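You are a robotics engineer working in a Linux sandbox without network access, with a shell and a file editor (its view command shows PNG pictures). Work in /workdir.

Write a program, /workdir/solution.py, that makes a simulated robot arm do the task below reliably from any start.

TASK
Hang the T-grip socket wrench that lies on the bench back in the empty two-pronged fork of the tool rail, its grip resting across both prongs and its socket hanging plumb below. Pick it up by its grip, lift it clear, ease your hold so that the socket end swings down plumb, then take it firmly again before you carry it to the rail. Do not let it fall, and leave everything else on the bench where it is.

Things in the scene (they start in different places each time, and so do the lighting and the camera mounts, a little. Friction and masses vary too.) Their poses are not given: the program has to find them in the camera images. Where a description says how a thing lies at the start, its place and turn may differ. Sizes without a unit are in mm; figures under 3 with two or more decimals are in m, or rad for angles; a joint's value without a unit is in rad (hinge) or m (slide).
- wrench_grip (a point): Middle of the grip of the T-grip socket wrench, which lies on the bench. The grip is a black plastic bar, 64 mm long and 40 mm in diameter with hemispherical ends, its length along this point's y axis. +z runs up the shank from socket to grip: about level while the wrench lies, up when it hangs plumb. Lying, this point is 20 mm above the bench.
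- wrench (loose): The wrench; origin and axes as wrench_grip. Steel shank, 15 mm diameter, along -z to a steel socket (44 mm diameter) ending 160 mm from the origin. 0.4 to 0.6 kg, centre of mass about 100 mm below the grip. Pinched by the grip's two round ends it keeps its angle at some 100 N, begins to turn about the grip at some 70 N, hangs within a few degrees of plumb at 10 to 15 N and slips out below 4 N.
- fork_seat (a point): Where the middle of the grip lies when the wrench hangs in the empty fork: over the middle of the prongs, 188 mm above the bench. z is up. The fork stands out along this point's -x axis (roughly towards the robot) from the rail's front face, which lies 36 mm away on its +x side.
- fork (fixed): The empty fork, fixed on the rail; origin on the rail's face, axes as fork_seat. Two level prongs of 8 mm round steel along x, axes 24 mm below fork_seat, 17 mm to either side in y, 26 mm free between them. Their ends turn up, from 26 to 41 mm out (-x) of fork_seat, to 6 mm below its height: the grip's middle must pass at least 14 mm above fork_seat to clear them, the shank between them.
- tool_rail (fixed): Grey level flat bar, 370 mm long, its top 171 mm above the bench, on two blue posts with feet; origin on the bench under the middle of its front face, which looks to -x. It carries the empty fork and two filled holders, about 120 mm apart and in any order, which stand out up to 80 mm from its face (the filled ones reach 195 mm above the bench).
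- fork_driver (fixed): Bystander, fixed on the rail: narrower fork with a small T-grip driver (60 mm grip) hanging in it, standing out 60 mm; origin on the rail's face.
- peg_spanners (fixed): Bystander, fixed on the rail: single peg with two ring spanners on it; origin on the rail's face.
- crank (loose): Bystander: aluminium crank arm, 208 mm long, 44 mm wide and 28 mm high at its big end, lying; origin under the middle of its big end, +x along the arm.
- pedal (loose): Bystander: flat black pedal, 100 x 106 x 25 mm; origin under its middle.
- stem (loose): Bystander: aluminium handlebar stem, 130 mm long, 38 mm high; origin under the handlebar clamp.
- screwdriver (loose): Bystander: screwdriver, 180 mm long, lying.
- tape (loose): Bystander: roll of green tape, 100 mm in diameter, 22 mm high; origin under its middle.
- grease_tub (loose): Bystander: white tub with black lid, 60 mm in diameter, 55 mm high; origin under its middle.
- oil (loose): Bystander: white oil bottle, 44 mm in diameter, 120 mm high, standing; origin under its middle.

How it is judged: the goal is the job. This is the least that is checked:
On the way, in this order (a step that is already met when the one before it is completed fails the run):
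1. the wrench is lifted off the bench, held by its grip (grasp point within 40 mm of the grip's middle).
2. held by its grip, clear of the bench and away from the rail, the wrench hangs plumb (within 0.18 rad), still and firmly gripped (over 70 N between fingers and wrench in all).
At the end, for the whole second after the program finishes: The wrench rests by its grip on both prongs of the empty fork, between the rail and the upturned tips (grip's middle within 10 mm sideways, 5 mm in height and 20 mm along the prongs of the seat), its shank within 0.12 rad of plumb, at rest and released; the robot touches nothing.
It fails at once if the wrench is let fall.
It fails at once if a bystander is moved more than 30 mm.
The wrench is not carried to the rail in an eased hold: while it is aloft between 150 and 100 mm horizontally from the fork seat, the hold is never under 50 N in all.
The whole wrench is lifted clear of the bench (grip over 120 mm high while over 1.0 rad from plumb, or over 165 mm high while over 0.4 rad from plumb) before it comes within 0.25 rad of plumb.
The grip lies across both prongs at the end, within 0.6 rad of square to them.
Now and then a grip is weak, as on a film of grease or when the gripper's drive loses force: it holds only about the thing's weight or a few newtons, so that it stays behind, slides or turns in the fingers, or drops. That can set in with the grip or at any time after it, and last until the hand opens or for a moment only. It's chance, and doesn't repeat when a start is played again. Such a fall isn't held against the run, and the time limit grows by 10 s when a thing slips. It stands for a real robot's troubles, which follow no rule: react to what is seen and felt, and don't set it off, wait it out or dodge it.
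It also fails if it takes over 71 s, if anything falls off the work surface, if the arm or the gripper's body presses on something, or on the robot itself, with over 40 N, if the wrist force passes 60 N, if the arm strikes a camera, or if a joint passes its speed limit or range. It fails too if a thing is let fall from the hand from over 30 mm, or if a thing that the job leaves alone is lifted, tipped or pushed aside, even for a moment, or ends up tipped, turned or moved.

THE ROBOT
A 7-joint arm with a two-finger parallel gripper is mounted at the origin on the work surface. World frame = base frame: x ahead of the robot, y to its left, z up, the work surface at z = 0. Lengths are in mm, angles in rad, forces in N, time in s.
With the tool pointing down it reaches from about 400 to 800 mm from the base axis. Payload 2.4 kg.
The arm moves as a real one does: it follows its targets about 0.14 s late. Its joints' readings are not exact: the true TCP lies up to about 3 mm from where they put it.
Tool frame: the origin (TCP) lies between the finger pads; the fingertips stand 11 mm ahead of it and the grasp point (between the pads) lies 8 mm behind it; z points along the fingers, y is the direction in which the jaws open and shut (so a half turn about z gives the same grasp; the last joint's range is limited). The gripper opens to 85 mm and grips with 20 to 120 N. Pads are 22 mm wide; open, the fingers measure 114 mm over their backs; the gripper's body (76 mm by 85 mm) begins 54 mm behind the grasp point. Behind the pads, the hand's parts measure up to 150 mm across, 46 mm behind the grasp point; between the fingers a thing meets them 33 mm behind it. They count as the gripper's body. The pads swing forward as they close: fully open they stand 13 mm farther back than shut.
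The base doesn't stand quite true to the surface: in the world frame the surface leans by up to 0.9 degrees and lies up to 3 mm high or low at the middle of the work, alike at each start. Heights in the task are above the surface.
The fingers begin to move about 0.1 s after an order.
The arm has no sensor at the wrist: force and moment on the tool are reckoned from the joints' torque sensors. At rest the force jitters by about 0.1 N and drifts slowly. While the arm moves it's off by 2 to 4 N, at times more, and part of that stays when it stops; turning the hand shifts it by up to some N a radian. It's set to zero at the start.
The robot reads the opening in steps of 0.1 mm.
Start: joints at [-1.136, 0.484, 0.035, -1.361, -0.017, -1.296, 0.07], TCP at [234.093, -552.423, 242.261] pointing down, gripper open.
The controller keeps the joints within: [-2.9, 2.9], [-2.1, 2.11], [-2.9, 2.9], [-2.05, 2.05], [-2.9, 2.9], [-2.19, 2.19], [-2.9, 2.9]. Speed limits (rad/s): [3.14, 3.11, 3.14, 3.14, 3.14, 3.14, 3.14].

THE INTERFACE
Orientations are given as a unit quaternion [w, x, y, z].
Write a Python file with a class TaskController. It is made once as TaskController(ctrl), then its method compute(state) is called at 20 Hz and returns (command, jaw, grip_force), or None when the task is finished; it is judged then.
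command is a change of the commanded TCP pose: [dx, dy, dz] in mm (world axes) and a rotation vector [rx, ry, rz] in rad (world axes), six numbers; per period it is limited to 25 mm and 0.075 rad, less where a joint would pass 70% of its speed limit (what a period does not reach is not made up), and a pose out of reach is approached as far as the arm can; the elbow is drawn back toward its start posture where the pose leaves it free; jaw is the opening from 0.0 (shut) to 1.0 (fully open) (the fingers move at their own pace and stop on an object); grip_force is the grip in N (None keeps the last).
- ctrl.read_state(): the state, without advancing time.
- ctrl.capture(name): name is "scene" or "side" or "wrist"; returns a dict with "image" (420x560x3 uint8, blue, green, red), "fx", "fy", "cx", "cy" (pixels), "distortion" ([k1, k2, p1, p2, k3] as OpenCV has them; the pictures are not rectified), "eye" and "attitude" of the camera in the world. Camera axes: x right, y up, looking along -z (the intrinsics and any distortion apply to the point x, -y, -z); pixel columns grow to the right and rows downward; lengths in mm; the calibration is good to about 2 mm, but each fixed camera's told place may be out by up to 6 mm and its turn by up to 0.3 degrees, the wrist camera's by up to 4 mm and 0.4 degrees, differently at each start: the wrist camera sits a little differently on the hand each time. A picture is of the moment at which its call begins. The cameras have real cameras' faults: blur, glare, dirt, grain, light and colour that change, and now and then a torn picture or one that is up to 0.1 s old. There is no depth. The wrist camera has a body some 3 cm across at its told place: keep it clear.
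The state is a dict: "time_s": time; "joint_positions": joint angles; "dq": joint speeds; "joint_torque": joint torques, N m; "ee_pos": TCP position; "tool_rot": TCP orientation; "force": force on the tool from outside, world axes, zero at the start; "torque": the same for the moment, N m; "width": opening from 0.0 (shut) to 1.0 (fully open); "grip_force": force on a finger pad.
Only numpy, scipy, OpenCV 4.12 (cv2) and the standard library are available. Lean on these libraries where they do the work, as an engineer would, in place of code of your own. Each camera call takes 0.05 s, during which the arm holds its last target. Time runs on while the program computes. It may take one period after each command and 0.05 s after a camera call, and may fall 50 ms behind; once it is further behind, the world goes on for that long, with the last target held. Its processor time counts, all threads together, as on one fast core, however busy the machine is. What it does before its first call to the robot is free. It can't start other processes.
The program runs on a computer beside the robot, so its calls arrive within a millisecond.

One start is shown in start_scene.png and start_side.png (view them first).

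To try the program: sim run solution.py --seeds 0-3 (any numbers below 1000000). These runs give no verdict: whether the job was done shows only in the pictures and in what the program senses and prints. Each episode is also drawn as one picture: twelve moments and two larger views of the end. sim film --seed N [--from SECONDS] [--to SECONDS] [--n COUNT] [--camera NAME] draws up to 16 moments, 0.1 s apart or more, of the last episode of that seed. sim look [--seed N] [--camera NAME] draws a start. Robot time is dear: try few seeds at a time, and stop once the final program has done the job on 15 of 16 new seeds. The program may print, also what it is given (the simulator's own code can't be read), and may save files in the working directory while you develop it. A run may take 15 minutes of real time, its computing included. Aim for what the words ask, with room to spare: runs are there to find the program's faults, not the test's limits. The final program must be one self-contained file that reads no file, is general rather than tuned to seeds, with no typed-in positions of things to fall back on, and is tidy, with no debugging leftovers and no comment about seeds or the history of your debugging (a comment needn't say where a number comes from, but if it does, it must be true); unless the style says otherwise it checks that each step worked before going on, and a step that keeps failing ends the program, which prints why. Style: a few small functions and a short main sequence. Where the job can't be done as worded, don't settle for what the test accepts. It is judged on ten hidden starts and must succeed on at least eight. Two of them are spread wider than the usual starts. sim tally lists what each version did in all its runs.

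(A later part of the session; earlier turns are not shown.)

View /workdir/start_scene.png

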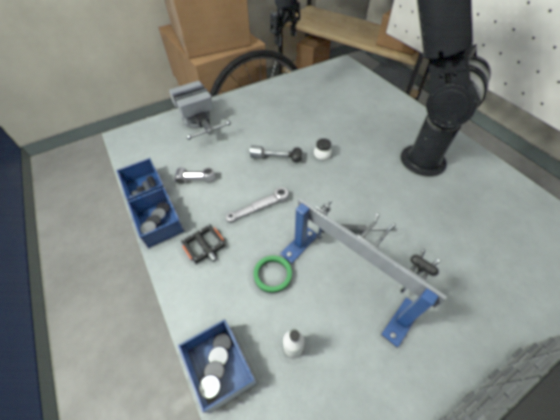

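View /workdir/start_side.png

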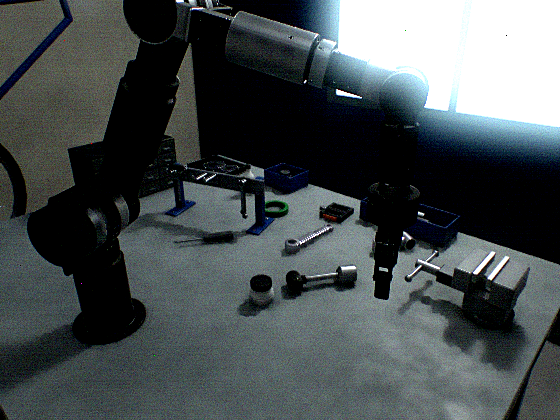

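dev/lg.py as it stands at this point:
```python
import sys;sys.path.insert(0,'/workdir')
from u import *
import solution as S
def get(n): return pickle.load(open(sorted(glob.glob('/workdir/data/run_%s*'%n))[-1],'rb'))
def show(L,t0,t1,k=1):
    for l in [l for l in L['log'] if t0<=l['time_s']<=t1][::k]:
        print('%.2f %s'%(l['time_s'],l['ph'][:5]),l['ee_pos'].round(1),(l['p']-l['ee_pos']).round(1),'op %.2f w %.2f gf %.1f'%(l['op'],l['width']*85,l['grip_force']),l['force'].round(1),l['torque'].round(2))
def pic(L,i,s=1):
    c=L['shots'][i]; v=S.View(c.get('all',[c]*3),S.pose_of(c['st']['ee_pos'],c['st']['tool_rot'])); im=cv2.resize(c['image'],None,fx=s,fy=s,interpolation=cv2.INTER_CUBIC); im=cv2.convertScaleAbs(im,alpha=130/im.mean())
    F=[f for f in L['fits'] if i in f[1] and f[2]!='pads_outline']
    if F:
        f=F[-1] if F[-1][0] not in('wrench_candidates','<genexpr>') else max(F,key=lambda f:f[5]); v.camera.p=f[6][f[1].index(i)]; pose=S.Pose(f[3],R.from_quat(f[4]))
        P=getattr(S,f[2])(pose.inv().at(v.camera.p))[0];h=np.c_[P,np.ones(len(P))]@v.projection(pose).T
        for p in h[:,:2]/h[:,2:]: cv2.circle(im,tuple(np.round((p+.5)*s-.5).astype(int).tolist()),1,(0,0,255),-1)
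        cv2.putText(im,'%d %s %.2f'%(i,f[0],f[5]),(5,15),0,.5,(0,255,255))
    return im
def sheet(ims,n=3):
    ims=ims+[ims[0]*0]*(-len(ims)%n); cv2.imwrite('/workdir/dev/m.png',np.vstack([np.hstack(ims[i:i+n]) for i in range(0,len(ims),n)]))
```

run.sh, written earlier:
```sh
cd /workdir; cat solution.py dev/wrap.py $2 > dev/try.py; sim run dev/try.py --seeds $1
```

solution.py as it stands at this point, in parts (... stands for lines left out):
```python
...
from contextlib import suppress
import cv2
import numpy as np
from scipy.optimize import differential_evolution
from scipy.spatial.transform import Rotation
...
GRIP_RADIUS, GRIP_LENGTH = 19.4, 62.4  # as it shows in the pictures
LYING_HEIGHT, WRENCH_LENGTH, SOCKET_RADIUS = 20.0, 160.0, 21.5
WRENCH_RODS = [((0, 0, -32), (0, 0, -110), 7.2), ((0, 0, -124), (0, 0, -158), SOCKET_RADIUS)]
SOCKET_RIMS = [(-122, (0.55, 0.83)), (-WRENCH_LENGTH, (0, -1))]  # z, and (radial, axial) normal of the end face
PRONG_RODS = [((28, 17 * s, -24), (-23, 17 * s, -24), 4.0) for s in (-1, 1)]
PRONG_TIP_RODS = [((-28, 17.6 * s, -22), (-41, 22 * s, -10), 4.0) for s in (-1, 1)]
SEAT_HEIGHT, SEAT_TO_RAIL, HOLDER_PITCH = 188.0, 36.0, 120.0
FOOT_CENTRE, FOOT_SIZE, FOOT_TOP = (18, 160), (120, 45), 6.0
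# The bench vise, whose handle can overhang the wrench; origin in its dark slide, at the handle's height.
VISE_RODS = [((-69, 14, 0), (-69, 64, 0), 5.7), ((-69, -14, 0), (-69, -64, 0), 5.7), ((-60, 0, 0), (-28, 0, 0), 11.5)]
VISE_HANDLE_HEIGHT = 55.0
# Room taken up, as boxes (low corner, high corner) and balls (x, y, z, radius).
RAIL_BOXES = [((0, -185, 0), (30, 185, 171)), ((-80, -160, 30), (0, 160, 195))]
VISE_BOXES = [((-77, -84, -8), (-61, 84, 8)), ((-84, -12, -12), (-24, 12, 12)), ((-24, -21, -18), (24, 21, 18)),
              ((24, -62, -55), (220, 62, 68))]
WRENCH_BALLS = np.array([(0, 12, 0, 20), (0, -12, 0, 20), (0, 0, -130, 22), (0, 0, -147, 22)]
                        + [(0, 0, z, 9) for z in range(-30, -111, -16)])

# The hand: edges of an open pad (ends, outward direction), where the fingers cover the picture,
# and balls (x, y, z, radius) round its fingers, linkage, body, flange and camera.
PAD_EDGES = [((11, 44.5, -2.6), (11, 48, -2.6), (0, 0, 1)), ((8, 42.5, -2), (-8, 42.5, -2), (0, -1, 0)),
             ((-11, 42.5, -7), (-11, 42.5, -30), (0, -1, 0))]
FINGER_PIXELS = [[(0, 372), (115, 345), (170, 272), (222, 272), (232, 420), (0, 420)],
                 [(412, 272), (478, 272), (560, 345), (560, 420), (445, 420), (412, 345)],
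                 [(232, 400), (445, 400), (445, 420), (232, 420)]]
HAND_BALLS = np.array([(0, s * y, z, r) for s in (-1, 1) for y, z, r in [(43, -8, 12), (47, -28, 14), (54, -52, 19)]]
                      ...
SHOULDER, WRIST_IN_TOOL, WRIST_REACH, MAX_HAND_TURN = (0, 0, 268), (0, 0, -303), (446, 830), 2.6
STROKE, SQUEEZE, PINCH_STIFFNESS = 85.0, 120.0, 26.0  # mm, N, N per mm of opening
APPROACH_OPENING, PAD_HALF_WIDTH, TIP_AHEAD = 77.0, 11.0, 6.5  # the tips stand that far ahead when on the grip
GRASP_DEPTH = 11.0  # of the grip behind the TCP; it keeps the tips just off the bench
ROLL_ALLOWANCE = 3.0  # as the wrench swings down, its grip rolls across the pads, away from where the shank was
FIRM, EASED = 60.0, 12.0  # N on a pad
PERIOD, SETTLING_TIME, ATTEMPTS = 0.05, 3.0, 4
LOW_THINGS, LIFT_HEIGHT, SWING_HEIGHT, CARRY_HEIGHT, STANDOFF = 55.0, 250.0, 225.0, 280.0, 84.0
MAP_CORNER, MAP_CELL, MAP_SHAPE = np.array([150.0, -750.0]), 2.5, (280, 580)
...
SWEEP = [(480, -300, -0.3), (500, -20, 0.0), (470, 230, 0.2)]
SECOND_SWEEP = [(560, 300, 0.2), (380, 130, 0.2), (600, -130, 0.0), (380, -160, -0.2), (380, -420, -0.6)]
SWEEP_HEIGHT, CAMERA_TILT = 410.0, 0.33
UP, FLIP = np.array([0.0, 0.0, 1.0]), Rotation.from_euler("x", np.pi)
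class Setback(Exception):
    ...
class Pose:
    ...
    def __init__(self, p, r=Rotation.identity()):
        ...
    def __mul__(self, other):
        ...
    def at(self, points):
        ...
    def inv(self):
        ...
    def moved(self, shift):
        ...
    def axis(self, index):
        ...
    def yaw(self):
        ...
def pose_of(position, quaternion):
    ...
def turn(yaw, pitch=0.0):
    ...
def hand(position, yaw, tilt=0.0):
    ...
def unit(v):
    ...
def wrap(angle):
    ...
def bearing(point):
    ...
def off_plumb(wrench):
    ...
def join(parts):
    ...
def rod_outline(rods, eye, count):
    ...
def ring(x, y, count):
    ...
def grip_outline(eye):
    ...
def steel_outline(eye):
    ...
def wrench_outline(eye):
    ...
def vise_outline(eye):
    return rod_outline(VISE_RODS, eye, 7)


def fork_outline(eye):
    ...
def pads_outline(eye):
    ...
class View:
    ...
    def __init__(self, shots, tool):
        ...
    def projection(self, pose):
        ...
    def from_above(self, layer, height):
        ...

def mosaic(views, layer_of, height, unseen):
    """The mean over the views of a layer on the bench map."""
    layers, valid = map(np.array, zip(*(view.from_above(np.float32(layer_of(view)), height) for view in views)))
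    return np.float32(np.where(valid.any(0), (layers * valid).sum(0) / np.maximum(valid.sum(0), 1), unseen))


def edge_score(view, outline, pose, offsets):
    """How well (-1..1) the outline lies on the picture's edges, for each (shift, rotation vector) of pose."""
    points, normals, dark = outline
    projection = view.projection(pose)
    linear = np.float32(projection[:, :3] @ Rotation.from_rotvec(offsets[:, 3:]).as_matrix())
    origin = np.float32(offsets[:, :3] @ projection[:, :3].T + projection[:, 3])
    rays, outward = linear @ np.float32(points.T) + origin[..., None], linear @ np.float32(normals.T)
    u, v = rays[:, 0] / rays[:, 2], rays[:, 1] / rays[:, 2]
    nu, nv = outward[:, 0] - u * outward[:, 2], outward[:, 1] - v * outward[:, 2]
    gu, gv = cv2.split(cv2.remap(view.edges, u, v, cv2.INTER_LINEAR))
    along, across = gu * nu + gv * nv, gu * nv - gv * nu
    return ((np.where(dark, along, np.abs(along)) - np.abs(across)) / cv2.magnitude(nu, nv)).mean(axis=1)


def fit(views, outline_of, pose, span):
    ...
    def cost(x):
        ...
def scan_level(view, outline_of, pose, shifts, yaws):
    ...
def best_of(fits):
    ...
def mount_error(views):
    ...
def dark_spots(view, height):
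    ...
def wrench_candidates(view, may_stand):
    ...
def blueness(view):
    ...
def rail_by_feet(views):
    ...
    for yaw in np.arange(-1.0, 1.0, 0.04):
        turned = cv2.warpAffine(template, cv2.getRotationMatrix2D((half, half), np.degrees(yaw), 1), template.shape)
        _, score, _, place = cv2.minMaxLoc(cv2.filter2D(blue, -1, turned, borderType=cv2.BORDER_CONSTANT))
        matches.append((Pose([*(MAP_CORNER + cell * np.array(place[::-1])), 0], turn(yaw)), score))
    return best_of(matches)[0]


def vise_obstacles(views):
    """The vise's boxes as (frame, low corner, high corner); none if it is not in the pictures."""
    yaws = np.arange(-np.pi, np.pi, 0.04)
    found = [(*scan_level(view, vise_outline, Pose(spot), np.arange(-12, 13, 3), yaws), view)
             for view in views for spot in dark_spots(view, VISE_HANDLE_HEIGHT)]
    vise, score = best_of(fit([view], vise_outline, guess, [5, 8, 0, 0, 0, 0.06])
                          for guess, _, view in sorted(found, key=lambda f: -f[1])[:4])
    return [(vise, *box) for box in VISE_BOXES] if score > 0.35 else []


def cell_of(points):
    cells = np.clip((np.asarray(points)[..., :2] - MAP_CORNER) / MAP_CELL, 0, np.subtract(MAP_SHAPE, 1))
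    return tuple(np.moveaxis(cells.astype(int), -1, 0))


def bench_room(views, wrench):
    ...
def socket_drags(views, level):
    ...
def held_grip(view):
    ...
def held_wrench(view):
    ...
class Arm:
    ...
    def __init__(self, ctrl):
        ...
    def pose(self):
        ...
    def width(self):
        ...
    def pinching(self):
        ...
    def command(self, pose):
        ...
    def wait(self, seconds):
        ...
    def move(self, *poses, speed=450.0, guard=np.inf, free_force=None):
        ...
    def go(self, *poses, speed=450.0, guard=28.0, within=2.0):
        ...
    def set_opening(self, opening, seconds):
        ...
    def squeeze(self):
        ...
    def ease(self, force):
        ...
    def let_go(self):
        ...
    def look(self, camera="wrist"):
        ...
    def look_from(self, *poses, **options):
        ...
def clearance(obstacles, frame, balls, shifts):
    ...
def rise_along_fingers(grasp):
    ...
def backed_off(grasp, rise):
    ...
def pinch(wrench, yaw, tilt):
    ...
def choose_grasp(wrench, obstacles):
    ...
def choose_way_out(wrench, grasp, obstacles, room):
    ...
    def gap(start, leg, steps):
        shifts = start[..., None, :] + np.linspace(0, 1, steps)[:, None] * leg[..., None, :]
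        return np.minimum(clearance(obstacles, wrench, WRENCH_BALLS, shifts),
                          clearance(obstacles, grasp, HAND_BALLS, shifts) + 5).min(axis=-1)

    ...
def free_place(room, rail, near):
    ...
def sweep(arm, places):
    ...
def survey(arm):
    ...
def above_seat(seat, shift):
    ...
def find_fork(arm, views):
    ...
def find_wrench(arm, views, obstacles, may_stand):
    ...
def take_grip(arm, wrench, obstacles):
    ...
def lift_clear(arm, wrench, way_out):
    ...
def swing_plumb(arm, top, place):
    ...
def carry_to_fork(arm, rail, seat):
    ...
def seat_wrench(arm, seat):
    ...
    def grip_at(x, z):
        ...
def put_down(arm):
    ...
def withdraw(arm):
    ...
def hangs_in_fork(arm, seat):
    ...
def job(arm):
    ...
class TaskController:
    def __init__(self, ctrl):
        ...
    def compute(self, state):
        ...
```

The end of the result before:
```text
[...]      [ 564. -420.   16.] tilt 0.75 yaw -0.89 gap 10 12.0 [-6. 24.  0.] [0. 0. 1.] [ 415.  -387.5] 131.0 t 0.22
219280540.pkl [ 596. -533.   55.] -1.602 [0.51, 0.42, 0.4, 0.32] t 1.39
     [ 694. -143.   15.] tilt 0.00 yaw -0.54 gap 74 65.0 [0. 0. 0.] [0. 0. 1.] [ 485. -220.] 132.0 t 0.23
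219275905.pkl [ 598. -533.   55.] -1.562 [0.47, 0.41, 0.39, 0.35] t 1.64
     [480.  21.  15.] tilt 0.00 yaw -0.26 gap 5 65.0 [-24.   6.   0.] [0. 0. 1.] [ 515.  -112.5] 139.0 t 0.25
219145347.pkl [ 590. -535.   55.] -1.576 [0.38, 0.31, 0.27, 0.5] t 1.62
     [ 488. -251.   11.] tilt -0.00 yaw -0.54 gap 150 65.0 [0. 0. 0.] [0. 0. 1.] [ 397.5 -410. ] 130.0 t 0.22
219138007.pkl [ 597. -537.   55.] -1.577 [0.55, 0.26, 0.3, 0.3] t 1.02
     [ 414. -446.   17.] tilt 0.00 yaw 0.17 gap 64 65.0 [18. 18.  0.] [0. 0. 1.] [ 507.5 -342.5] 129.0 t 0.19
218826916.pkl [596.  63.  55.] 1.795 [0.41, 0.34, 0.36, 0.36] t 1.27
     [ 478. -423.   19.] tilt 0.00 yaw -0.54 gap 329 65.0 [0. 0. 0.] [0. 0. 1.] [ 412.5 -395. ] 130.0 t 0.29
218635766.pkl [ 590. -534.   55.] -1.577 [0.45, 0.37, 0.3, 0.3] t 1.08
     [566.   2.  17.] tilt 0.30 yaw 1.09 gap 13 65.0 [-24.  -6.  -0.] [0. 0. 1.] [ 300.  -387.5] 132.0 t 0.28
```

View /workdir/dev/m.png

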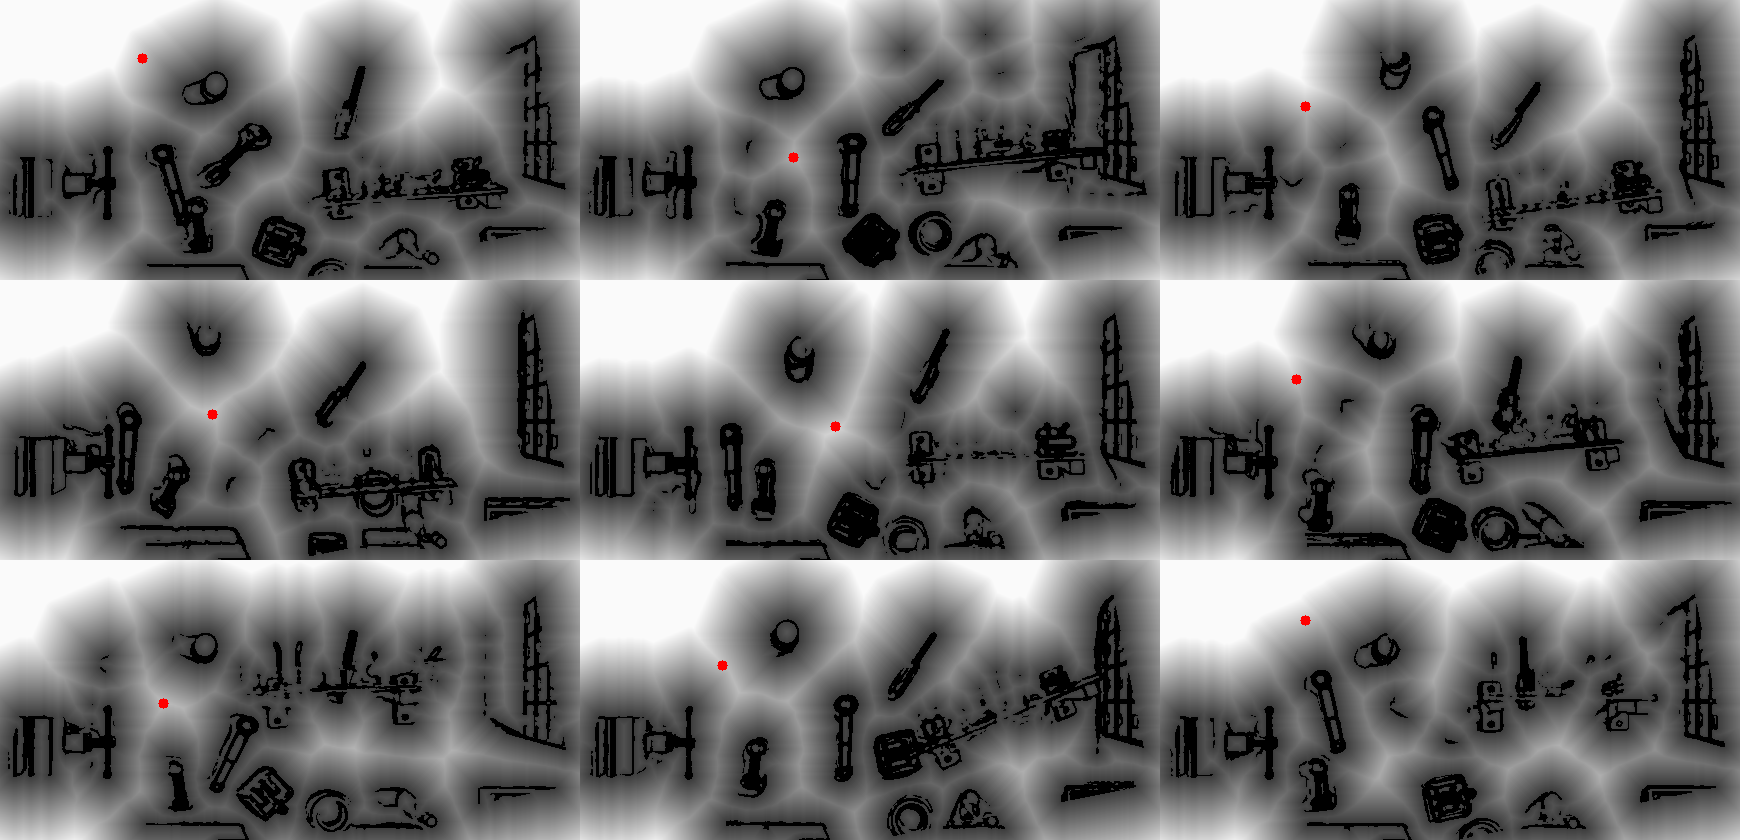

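```bash
cd /workdir; python3 - <<'E'
s=open('solution.py').read()
def rep(a,b):
    global s
    assert s.count(a)==1,a
    s=s.replace(a,b)
rep('''    return rod_outline(VISE_RODS, eye, 7)
''','''    parts = [rod_outline(VISE_RODS, eye, 6), (*rod_outline([VISE_SLIDE], eye, 6)[:2], np.ones(12, bool))]
    for centre, radius in VISE_KNOBS:
        across = unit(np.cross([0, 1, 0], eye - centre))
        normals = ring(across, unit(np.cross(eye - centre, across)), 12)
        parts.append((centre + radius * normals, normals, np.zeros(12, bool)))
    return join(parts)
''')
rep("VISE_HANDLE_HEIGHT = 55.0","VISE_SLIDE, VISE_KNOBS = ((-20, 0, 10), (18, 0, 10), 20.5), [((-69, y, 0), 9.0) for y in (-75, 75)]\nVISE_HANDLE_HEIGHT = 55.0")
rep("[5, 8, 0, 0, 0, 0.06]","[8, 12, 0, 0, 0, 0.1]")
rep("np.arange(-12, 13, 3), yaws), view)","np.arange(-16, 17, 4), yaws), view)")
rep("[:4])","[:6])")
open('solution.py','w').write(s)
E
cd dev; sed -i 's/sc\[-4:\]/sc[-6:]/' t6.py; OMP_NUM_THREADS=1 python3 t6.py | grep pkl
```

```text
219380039.pkl [ 599. -537.   55.] -1.583 [0.46, 0.21, 0.21, 0.18, 0.15, 0.18] t 3.10
219312764.pkl [ 598. -535.   55.] -1.567 [0.52, 0.19, 0.16, 0.2, 0.17, 0.21] t 3.10
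219290607.pkl [ 598. -533.   55.] -1.569 [0.46, 0.23, 0.14, 0.11, 0.17, 0.16] t 2.07
219280540.pkl [ 597. -533.   55.] -1.576 [0.51, 0.26, 0.26, 0.25, 0.2, 0.21] t 2.41
219275905.pkl [ 598. -534.   55.] -1.569 [0.49, 0.19, 0.23, 0.24, 0.22, 0.21] t 2.67
219145347.pkl None None [0.18, 0.22, 0.19, 0.13, 0.2, 0.18] t 1.71
219138007.pkl [ 597. -537.   55.] -1.574 [0.48, 0.14, 0.14, 0.21, 0.18, 0.21] t 1.69
218826916.pkl None None [0.22, 0.33, 0.21, 0.23, 0.23, 0.15] t 1.86
218635766.pkl [ 599. -534.   55.] -1.582 [0.46, 0.24, 0.16, 0.19, 0.18, 0.14] t 2.37
```

```bash
cd /workdir/dev; cat > t7.py <<'E'
from lg import *
from solution import *
def mk(c,off=0):
    v=View(c.get('all',[c]*3),pose_of(c['st']['ee_pos'],c['st']['tool_rot'])); v.camera.p+=v.tool.r.apply(off+np.zeros(3)); return v
ims=[]
for n in('219145347','218826916','219290607'):
    L=get(n);v=mk(L['shots'][0]);sp=dark_spots(v,55);print([tuple(s[:2]) for s in sp if s[1]<-470])
    print(fit([v],vise_outline,Pose([598,-535,55],turn(-1.57)),[8,8,0,0,0,.05])[1])
    ims.append(cv2.resize(v.image[:210,280:].clip(0,255).astype('u1'),None,fx=2,fy=2))
sheet(ims)
E
python3 t7.py
```

View /workdir/dev/m.png

```text
[(np.float64(597.5), np.float64(-667.5)), (np.float64(567.5), np.float64(-547.5))]
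0.5251365303993225
[(np.float64(602.5), np.float64(-667.5)), (np.float64(607.5), np.float64(-547.5))]
0.3362548053264618
[(np.float64(600.0), np.float64(-552.5)), (np.float64(592.5), np.float64(-670.0)), (np.float64(592.5), np.float64(-672.5))]
0.4481923282146454
```

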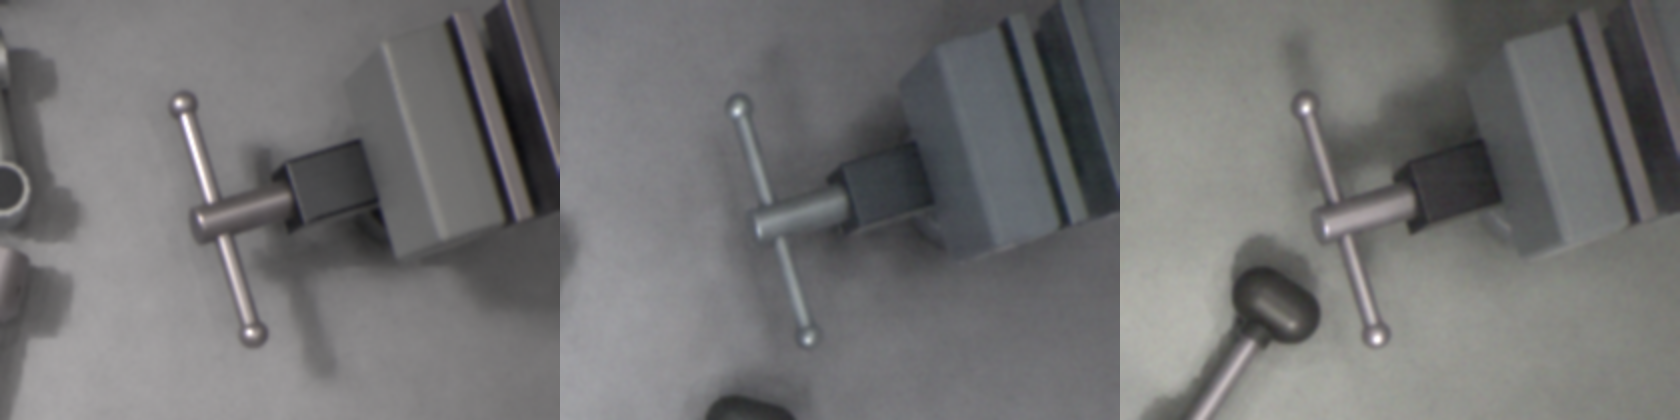

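```bash
cd /workdir; python3 - <<'E'
s=open('solution.py').read()
def rep(a,b):
    global s
    assert s.count(a)==1,a
    s=s.replace(a,b)
def span(a,b,new):
    global s
    i=s.index(a); j=s.index(b,i); s=s[:i]+new+s[j:]
span("def vise_obstacles","def cell_of",'''def vise_candidates(view):
    """(pose, score) of the vise, trying each straight edge of about the right length as one side of its handle."""
    flat, valid = view.from_above(cv2.cvtColor(view.image, cv2.COLOR_BGR2GRAY), VISE_HANDLE_HEIGHT)
    lines = cv2.createLineSegmentDetector(scale=1).detect(cv2.convertScaleAbs(flat * valid, alpha=1.5))[0]
    offsets = np.stack(np.meshgrid([-7, -4, 4, 7], np.arange(-60, 61, 4), 0, 0, 0, 0), axis=-1).reshape(-1, 6)
    for a, b in [] if lines is None else MAP_CORNER + MAP_CELL * lines.reshape(-1, 2, 2)[..., ::-1]:
        if 30 < np.linalg.norm(b - a) < 160:
            for yaw in bearing(b - a) + np.array([-np.pi, np.pi]) / 2:
                pose = Pose([*(a + b) / 2, VISE_HANDLE_HEIGHT], turn(yaw)) * Pose([-VISE_HANDLE_X, 0, 0])
                scores = edge_score(view, VISE_FROM_ABOVE, pose, offsets)
                yield pose * Pose(offsets[scores.argmax(), :3]), scores.max()


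def vise_obstacles(views):
    """The vise's boxes as (frame, low corner, high corner); none if it is not in the pictures."""
    found = [(score, guess, view) for view in views for guess, score in vise_candidates(view)]
    vise, score = best_of(fit([view], vise_outline, guess, [6, 8, 0, 0, 0, 0.08])
                          for _, guess, view in sorted(found, key=lambda f: -f[0])[:8])
    return [(vise, *box) for box in VISE_BOXES] if score > 0.28 else []


''')
rep("edge_score(view, VISE_FROM_ABOVE,","edge_score(view, outline,")
rep("    offsets = np.stack(np.meshgrid([-7","    outline = vise_outline(500 * UP)\n    offsets = np.stack(np.meshgrid([-7")
span("# The bench vise","# Room taken",'''# The bench vise, whose handle can overhang the wrench; origin in the middle of the handle, x into the vise.
VISE_RODS = [((0, 14, 0), (0, 64, 0), 5.7), ((0, -14, 0), (0, -64, 0), 5.7), ((9, 0, 0), (41, 0, 0), 11.5)]
VISE_SLIDE, VISE_KNOBS = ((49, 0, 10), (87, 0, 10), 20.5), [((0, y, 0), 9.0) for y in (-75, 75)]
VISE_HANDLE_HEIGHT = 55.0
''')
span("VISE_BOXES =","WRENCH_BALLS",'''VISE_BOXES = [((-8, -84, -8), (8, 84, 8)), ((-15, -12, -12), (45, 12, 12)), ((45, -21, -18), (93, 21, 18)),
              ((93, -62, -55), (290, 62, 68))]
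''')
rep(" * Pose([-VISE_HANDLE_X, 0, 0])","")
open('solution.py','w').write(s)
E
cd dev; sed -i 's/sc\[-6:\]/sc[-8:]/' t6.py; OMP_NUM_THREADS=1 python3 t6.py
```

```text
219380039.pkl [ 600. -468.   55.] -1.583 [0.46, 0.46, 0.47, 0.46, 0.46, 0.47, 0.26, 0.25] t 0.88
     [ 486. -105.   15.] tilt 0.00 yaw -0.82 gap 137 65.0 [0. 0. 0.] [0. 0. 1.] [ 502.5 -182.5] 104.0 t 0.20
     [ 527. -382.   14.] tilt 0.00 yaw -1.50 gap 45 12.0 [-68.  18.   0.] [0. 0. 1.] [ 437.5 -450. ] 130.0 t 0.18
     [427.  35.  18.] tilt -0.30 yaw 1.53 gap 35 65.0 [0. 0. 0.] [0. 0. 1.] [ 295. -395.] 130.0 t 0.22
219312764.pkl [ 598. -467.   55.] -1.584 [0.52, 0.52, 0.52, 0.52, 0.52, 0.52, 0.52, 0.52] t 1.06
     [ 518. -285.    8.] tilt 0.00 yaw -0.29 gap 105 65.0 [0. 0. 0.] [0. 0. 1.] [ 542.5 -217.5] 115.0 t 0.28
219290607.pkl [ 598. -464.   55.] -1.569 [0.46, 0.46, 0.46, 0.46, 0.46, 0.46, 0.19, 0.17] t 1.07
     [ 564. -420.   16.] tilt 0.75 yaw -0.89 gap 7 3.0 [-6. 24.  0.] [0. 0. 1.] [ 415.  -387.5] 131.0 t 0.26
219280540.pkl [ 597. -464.   55.] -1.576 [0.5, 0.5, 0.5, 0.5, 0.5, 0.51, 0.28, 0.27] t 1.23
     [ 694. -143.   15.] tilt 0.00 yaw -0.54 gap 74 65.0 [0. 0. 0.] [0. 0. 1.] [ 485. -220.] 132.0 t 0.18
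219275905.pkl [ 598. -465.   55.] -1.569 [0.49, 0.49, 0.49, 0.49, 0.49, 0.26, 0.25, 0.24] t 0.91
     [480.  21.  15.] tilt 0.00 yaw -0.26 gap 5 65.0 [-24.   6.   0.] [0. 0. 1.] [ 515.  -112.5] 139.0 t 0.26
219145347.pkl [ 598. -466.   55.] -1.563 [0.53, 0.53, 0.53, 0.53, 0.53, 0.53, 0.32, 0.26] t 1.25
     [ 488. -251.   11.] tilt -0.00 yaw -0.54 gap 153 65.0 [0. 0. 0.] [0. 0. 1.] [ 397.5 -410. ] 130.0 t 0.23
219138007.pkl [ 598. -468.   55.] -1.574 [0.48, 0.48, 0.48, 0.27, 0.2, 0.48, 0.31, 0.28] t 1.05
     [ 414. -446.   17.] tilt 0.00 yaw 0.17 gap 64 65.0 [18. 18.  0.] [0. 0. 1.] [ 507.5 -342.5] 129.0 t 0.23
218826916.pkl [ 599. -462.   55.] -1.576 [0.33, 0.33, 0.27, 0.27, 0.24, 0.33, 0.33, 0.24] t 0.90
     [ 478. -423.   19.] tilt 0.00 yaw -0.54 gap 18 65.0 [0. 0. 0.] [0. 0. 1.] [ 412.5 -395. ] 130.0 t 0.24
218635766.pkl [ 600. -465.   55.] -1.581 [0.46, 0.46, 0.46, 0.46, 0.45, 0.46, 0.46, 0.45] t 0.93
     [566.   2.  17.] tilt 0.30 yaw 1.09 gap 13 65.0 [-24.  -6.  -0.] [0. 0. 1.] [ 300.  -387.5] 132.0 t 0.22
```

```bash
cd /workdir; for s in 6 8 10; do bash dev/run.sh $s | grep -v "^1 run"; done
```

```text
seed 6: ran (60.71 s, 2.71 s of it while the program computed)
  peaks (forces smoothed over 0.04 s; joint_speed as a share of its limit): {'wrist_N': 25.28, 'joint_speed': 0.69}
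  printed:
      find_fork [603.7 128.1 186.4] yaw 0.144 score 0.57 d [-0.   1.  -1.6]
      find_wrench [ 564.4 -420.2   15.9] yaw -0.894 score 0.54 d [ 2.  -1.  -1.3]
      way 3.0 [-6. 24.  0.] [0. 0. 1.] tilt 0.75 yaw -0.89 vise [ 598. -464.   55.]
      take_grip [ 564.4 -418.1   17.6] yaw -0.895 score 0.36 d [-0.   2.1  1.7]
      lifted [-0.9 -0.  -8.7] 0.49 level/drag [0.0, 0.55, 0.59, 0.04, 0.15, 0.2]
    22.9 s: the wrench slipped out of the hand
      let go at [ 414.6 -388.1  224.9] w 49.3 gf 0 [-3.3  1.6 -1.2]
      find_wrench [ 392.2 -370.    18.7] yaw 2.166 score 0.42 d [ 0.9 -0.5  2.7]
      way 65.0 [0. 0. 0.] [0. 0. 1.] tilt 0.00 yaw -0.98 vise [ 598. -464.   55.]
      take_grip [ 392.8 -370.1   17.2] yaw 2.175 score 0.36 d [ 0.6 -0.  -1.5]
    29.2 s: no firm hold on the grip
      let go at [ 390.7 -368.4    6.2] w 62.2 gf 26 [-2.5 -2.2  1.6]
      find_wrench [ 390.8 -369.9   13.5] yaw 2.170 score 0.43 d [-0.7  0.8 -5.5]
      way 65.0 [0. 0. 0.] [0. 0. 1.] tilt 0.00 yaw -0.97 vise [ 598. -464.   55.]
      take_grip [ 392.  -370.2   16.2] yaw 2.203 score 0.36 d [ 1.2 -0.3  2.7]
      lifted [ 2.4 -0.  -8. ] 0.45 level/drag [0.22, 0.39, 0.48, 0.24, 0.01, 0.13]
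      held [-0.3  0.2 -5.6] [-0.002 -0.044  0.045] plumb 0.044 score 0.51
      refork [-0.5 -0.5  0. ] 0.61
      held [ 0.3 -0.5 -6.8] [-0.01  -0.048  0.046] plumb 0.050 score 0.41
      touch [-0.4 -0.4  3.2] [-8.2  0.3  5. ]
      hangs_in_fork [601.5 125.9 187.3] yaw 0.204 score 0.71 d [-2.1 -2.2  1. ]
    the wrench hangs in the fork
    run_220021340 mount [ 0.  -1.9  4.4] survey 0.0 find_fo 4.5 find_wr 7.1 take_gr 10.3 lift_cl 15.0 swing_p 18.1 put_dow 22.9 find_wr 24.2 take_gr 25.2 put_dow 29.2 find_wr 32.1 take_gr 33.1 lift_cl 37.0 swing_p 39.3 carry_t 46.0 seat_wr 49.1 hangs_i 55.4
seed 6 drawn, picture: /workdir/pics/film_29_6.png
seed 8: ran (39.64 s, 1.34 s of it while the program computed)
  peaks (forces smoothed over 0.04 s; joint_speed as a share of its limit): {'wrist_N': 11.48, 'joint_speed': 0.27}
  printed:
      find_fork [478.1  98.7 186.8] yaw 0.308 score 0.61 d [-2.1  1.8 -1.2]
      find_wrench [ 525.7 -381.     7.7] yaw 1.645 score 0.42 d [-1.1  2.2 -8.4]
      way 12.0 [-68.  18.   0.] [0. 0. 1.] tilt 0.00 yaw -1.50 vise [ 596. -467.   55.]
      take_grip [ 526.7 -382.    13.9] yaw 1.640 score 0.36 d [ 1.  -1.   6.2]
      lifted [  3.8   0.  -10.7] 0.47 level/drag [0.26, 0.27, 0.34, 0.24, 0.04, 0.08]
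      held [-0.1 -0.3 -4.9] [-0.008 -0.003 -0.076] plumb 0.009 score 0.46
      refork [-1.3 -1.   0. ] 0.52
      held [-0.  -0.2 -5.1] [-0.003 -0.002 -0.051] plumb 0.003 score 0.49
      touch [ 0.  -0.   0.8] [5.2 2.9 5.1]
      hangs_in_fork [477.7  97.7 188.5] yaw 0.303 score 0.71 d [-0.4 -1.   1.8]
    the wrench hangs in the fork
    run_220128302 mount [1.  1.  2.8] survey 0.0 find_fo 4.5 find_wr 6.8 take_gr 9.7 lift_cl 13.5 swing_p 17.6 carry_t 24.4 seat_wr 27.8 hangs_i 34.3
seed 8 drawn, picture: /workdir/pics/film_30_8.png
seed 10: ran (52.69 s, 2.14 s of it while the program computed)
  peaks (forces smoothed over 0.04 s; joint_speed as a share of its limit): {'wrist_N': 20.11, 'joint_speed': 0.68}
  printed:
      find_fork [538.2  57.6 186.4] yaw 0.319 score 0.66 d [-0.9  0.4 -1.6]
      find_wrench [426.5  34.5  19.2] yaw 1.531 score 0.61 d [-3.   0.8  2.5]
      way 65.0 [-18.  18.   0.] [0. 0. 1.] tilt 0.75 yaw 1.53 vise [ 599. -464.   55.]
      take_grip [427.7  36.7  15.7] yaw 1.532 score 0.41 d [ 1.2  2.2 -3.5]
      lifted [  0.5   0.  -13.2] 0.6 level/drag [0.02, 0.2, 0.58, 0.03, 0.1, 0.05]
    24.0 s: the wrench slipped out of the hand
      let go at [ 549.9 -200.7  225.3] w 49.3 gf 0 [ 2.3 -2.9 -0.3]
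      find_wrench [ 583.4 -184.2   12.8] yaw -1.993 score 0.43 d [ 0.3 -0.4 -3.3]
      way 65.0 [0. 0. 0.] [0. 0. 1.] tilt -0.00 yaw 1.15 vise [ 599. -464.   55.]
      take_grip [ 584.2 -182.3   16.7] yaw -1.999 score 0.40 d [0.8 2.  4. ]
      lifted [ 6.1  0.  -7.9] 0.61 level/drag [0.21, 0.47, 0.27, 0.24, 0.45, 0.04]
      held [-0.3 -0.7 -2.1] [ 0.158  0.019 -0.145] plumb 0.159 score 0.54
      refork [-0.3 -0.4  0. ] 0.61
      held [-0.5 -0.9 -1.4] [ 0.16   0.015 -0.145] plumb 0.161 score 0.51
      touch [-0.1 -0.7  1.4] [-3.8 -1.6  6.8]
      hangs_in_fork [536.4  55.8 185.2] yaw 0.334 score 0.73 d [-1.8 -1.8 -1.2]
    the wrench hangs in the fork
    run_220269568 mount [2.  2.  0.3] survey 0.0 find_fo 4.5 find_wr 7.0 take_gr 10.4 lift_cl 15.2 swing_p 18.9 put_dow 24.0 find_wr 25.3 take_gr 26.4 lift_cl 30.1 swing_p 32.5 carry_t 38.8 seat_wr 40.9 hangs_i 47.3
seed 10 drawn, picture: /workdir/pics/film_31_10.png
```

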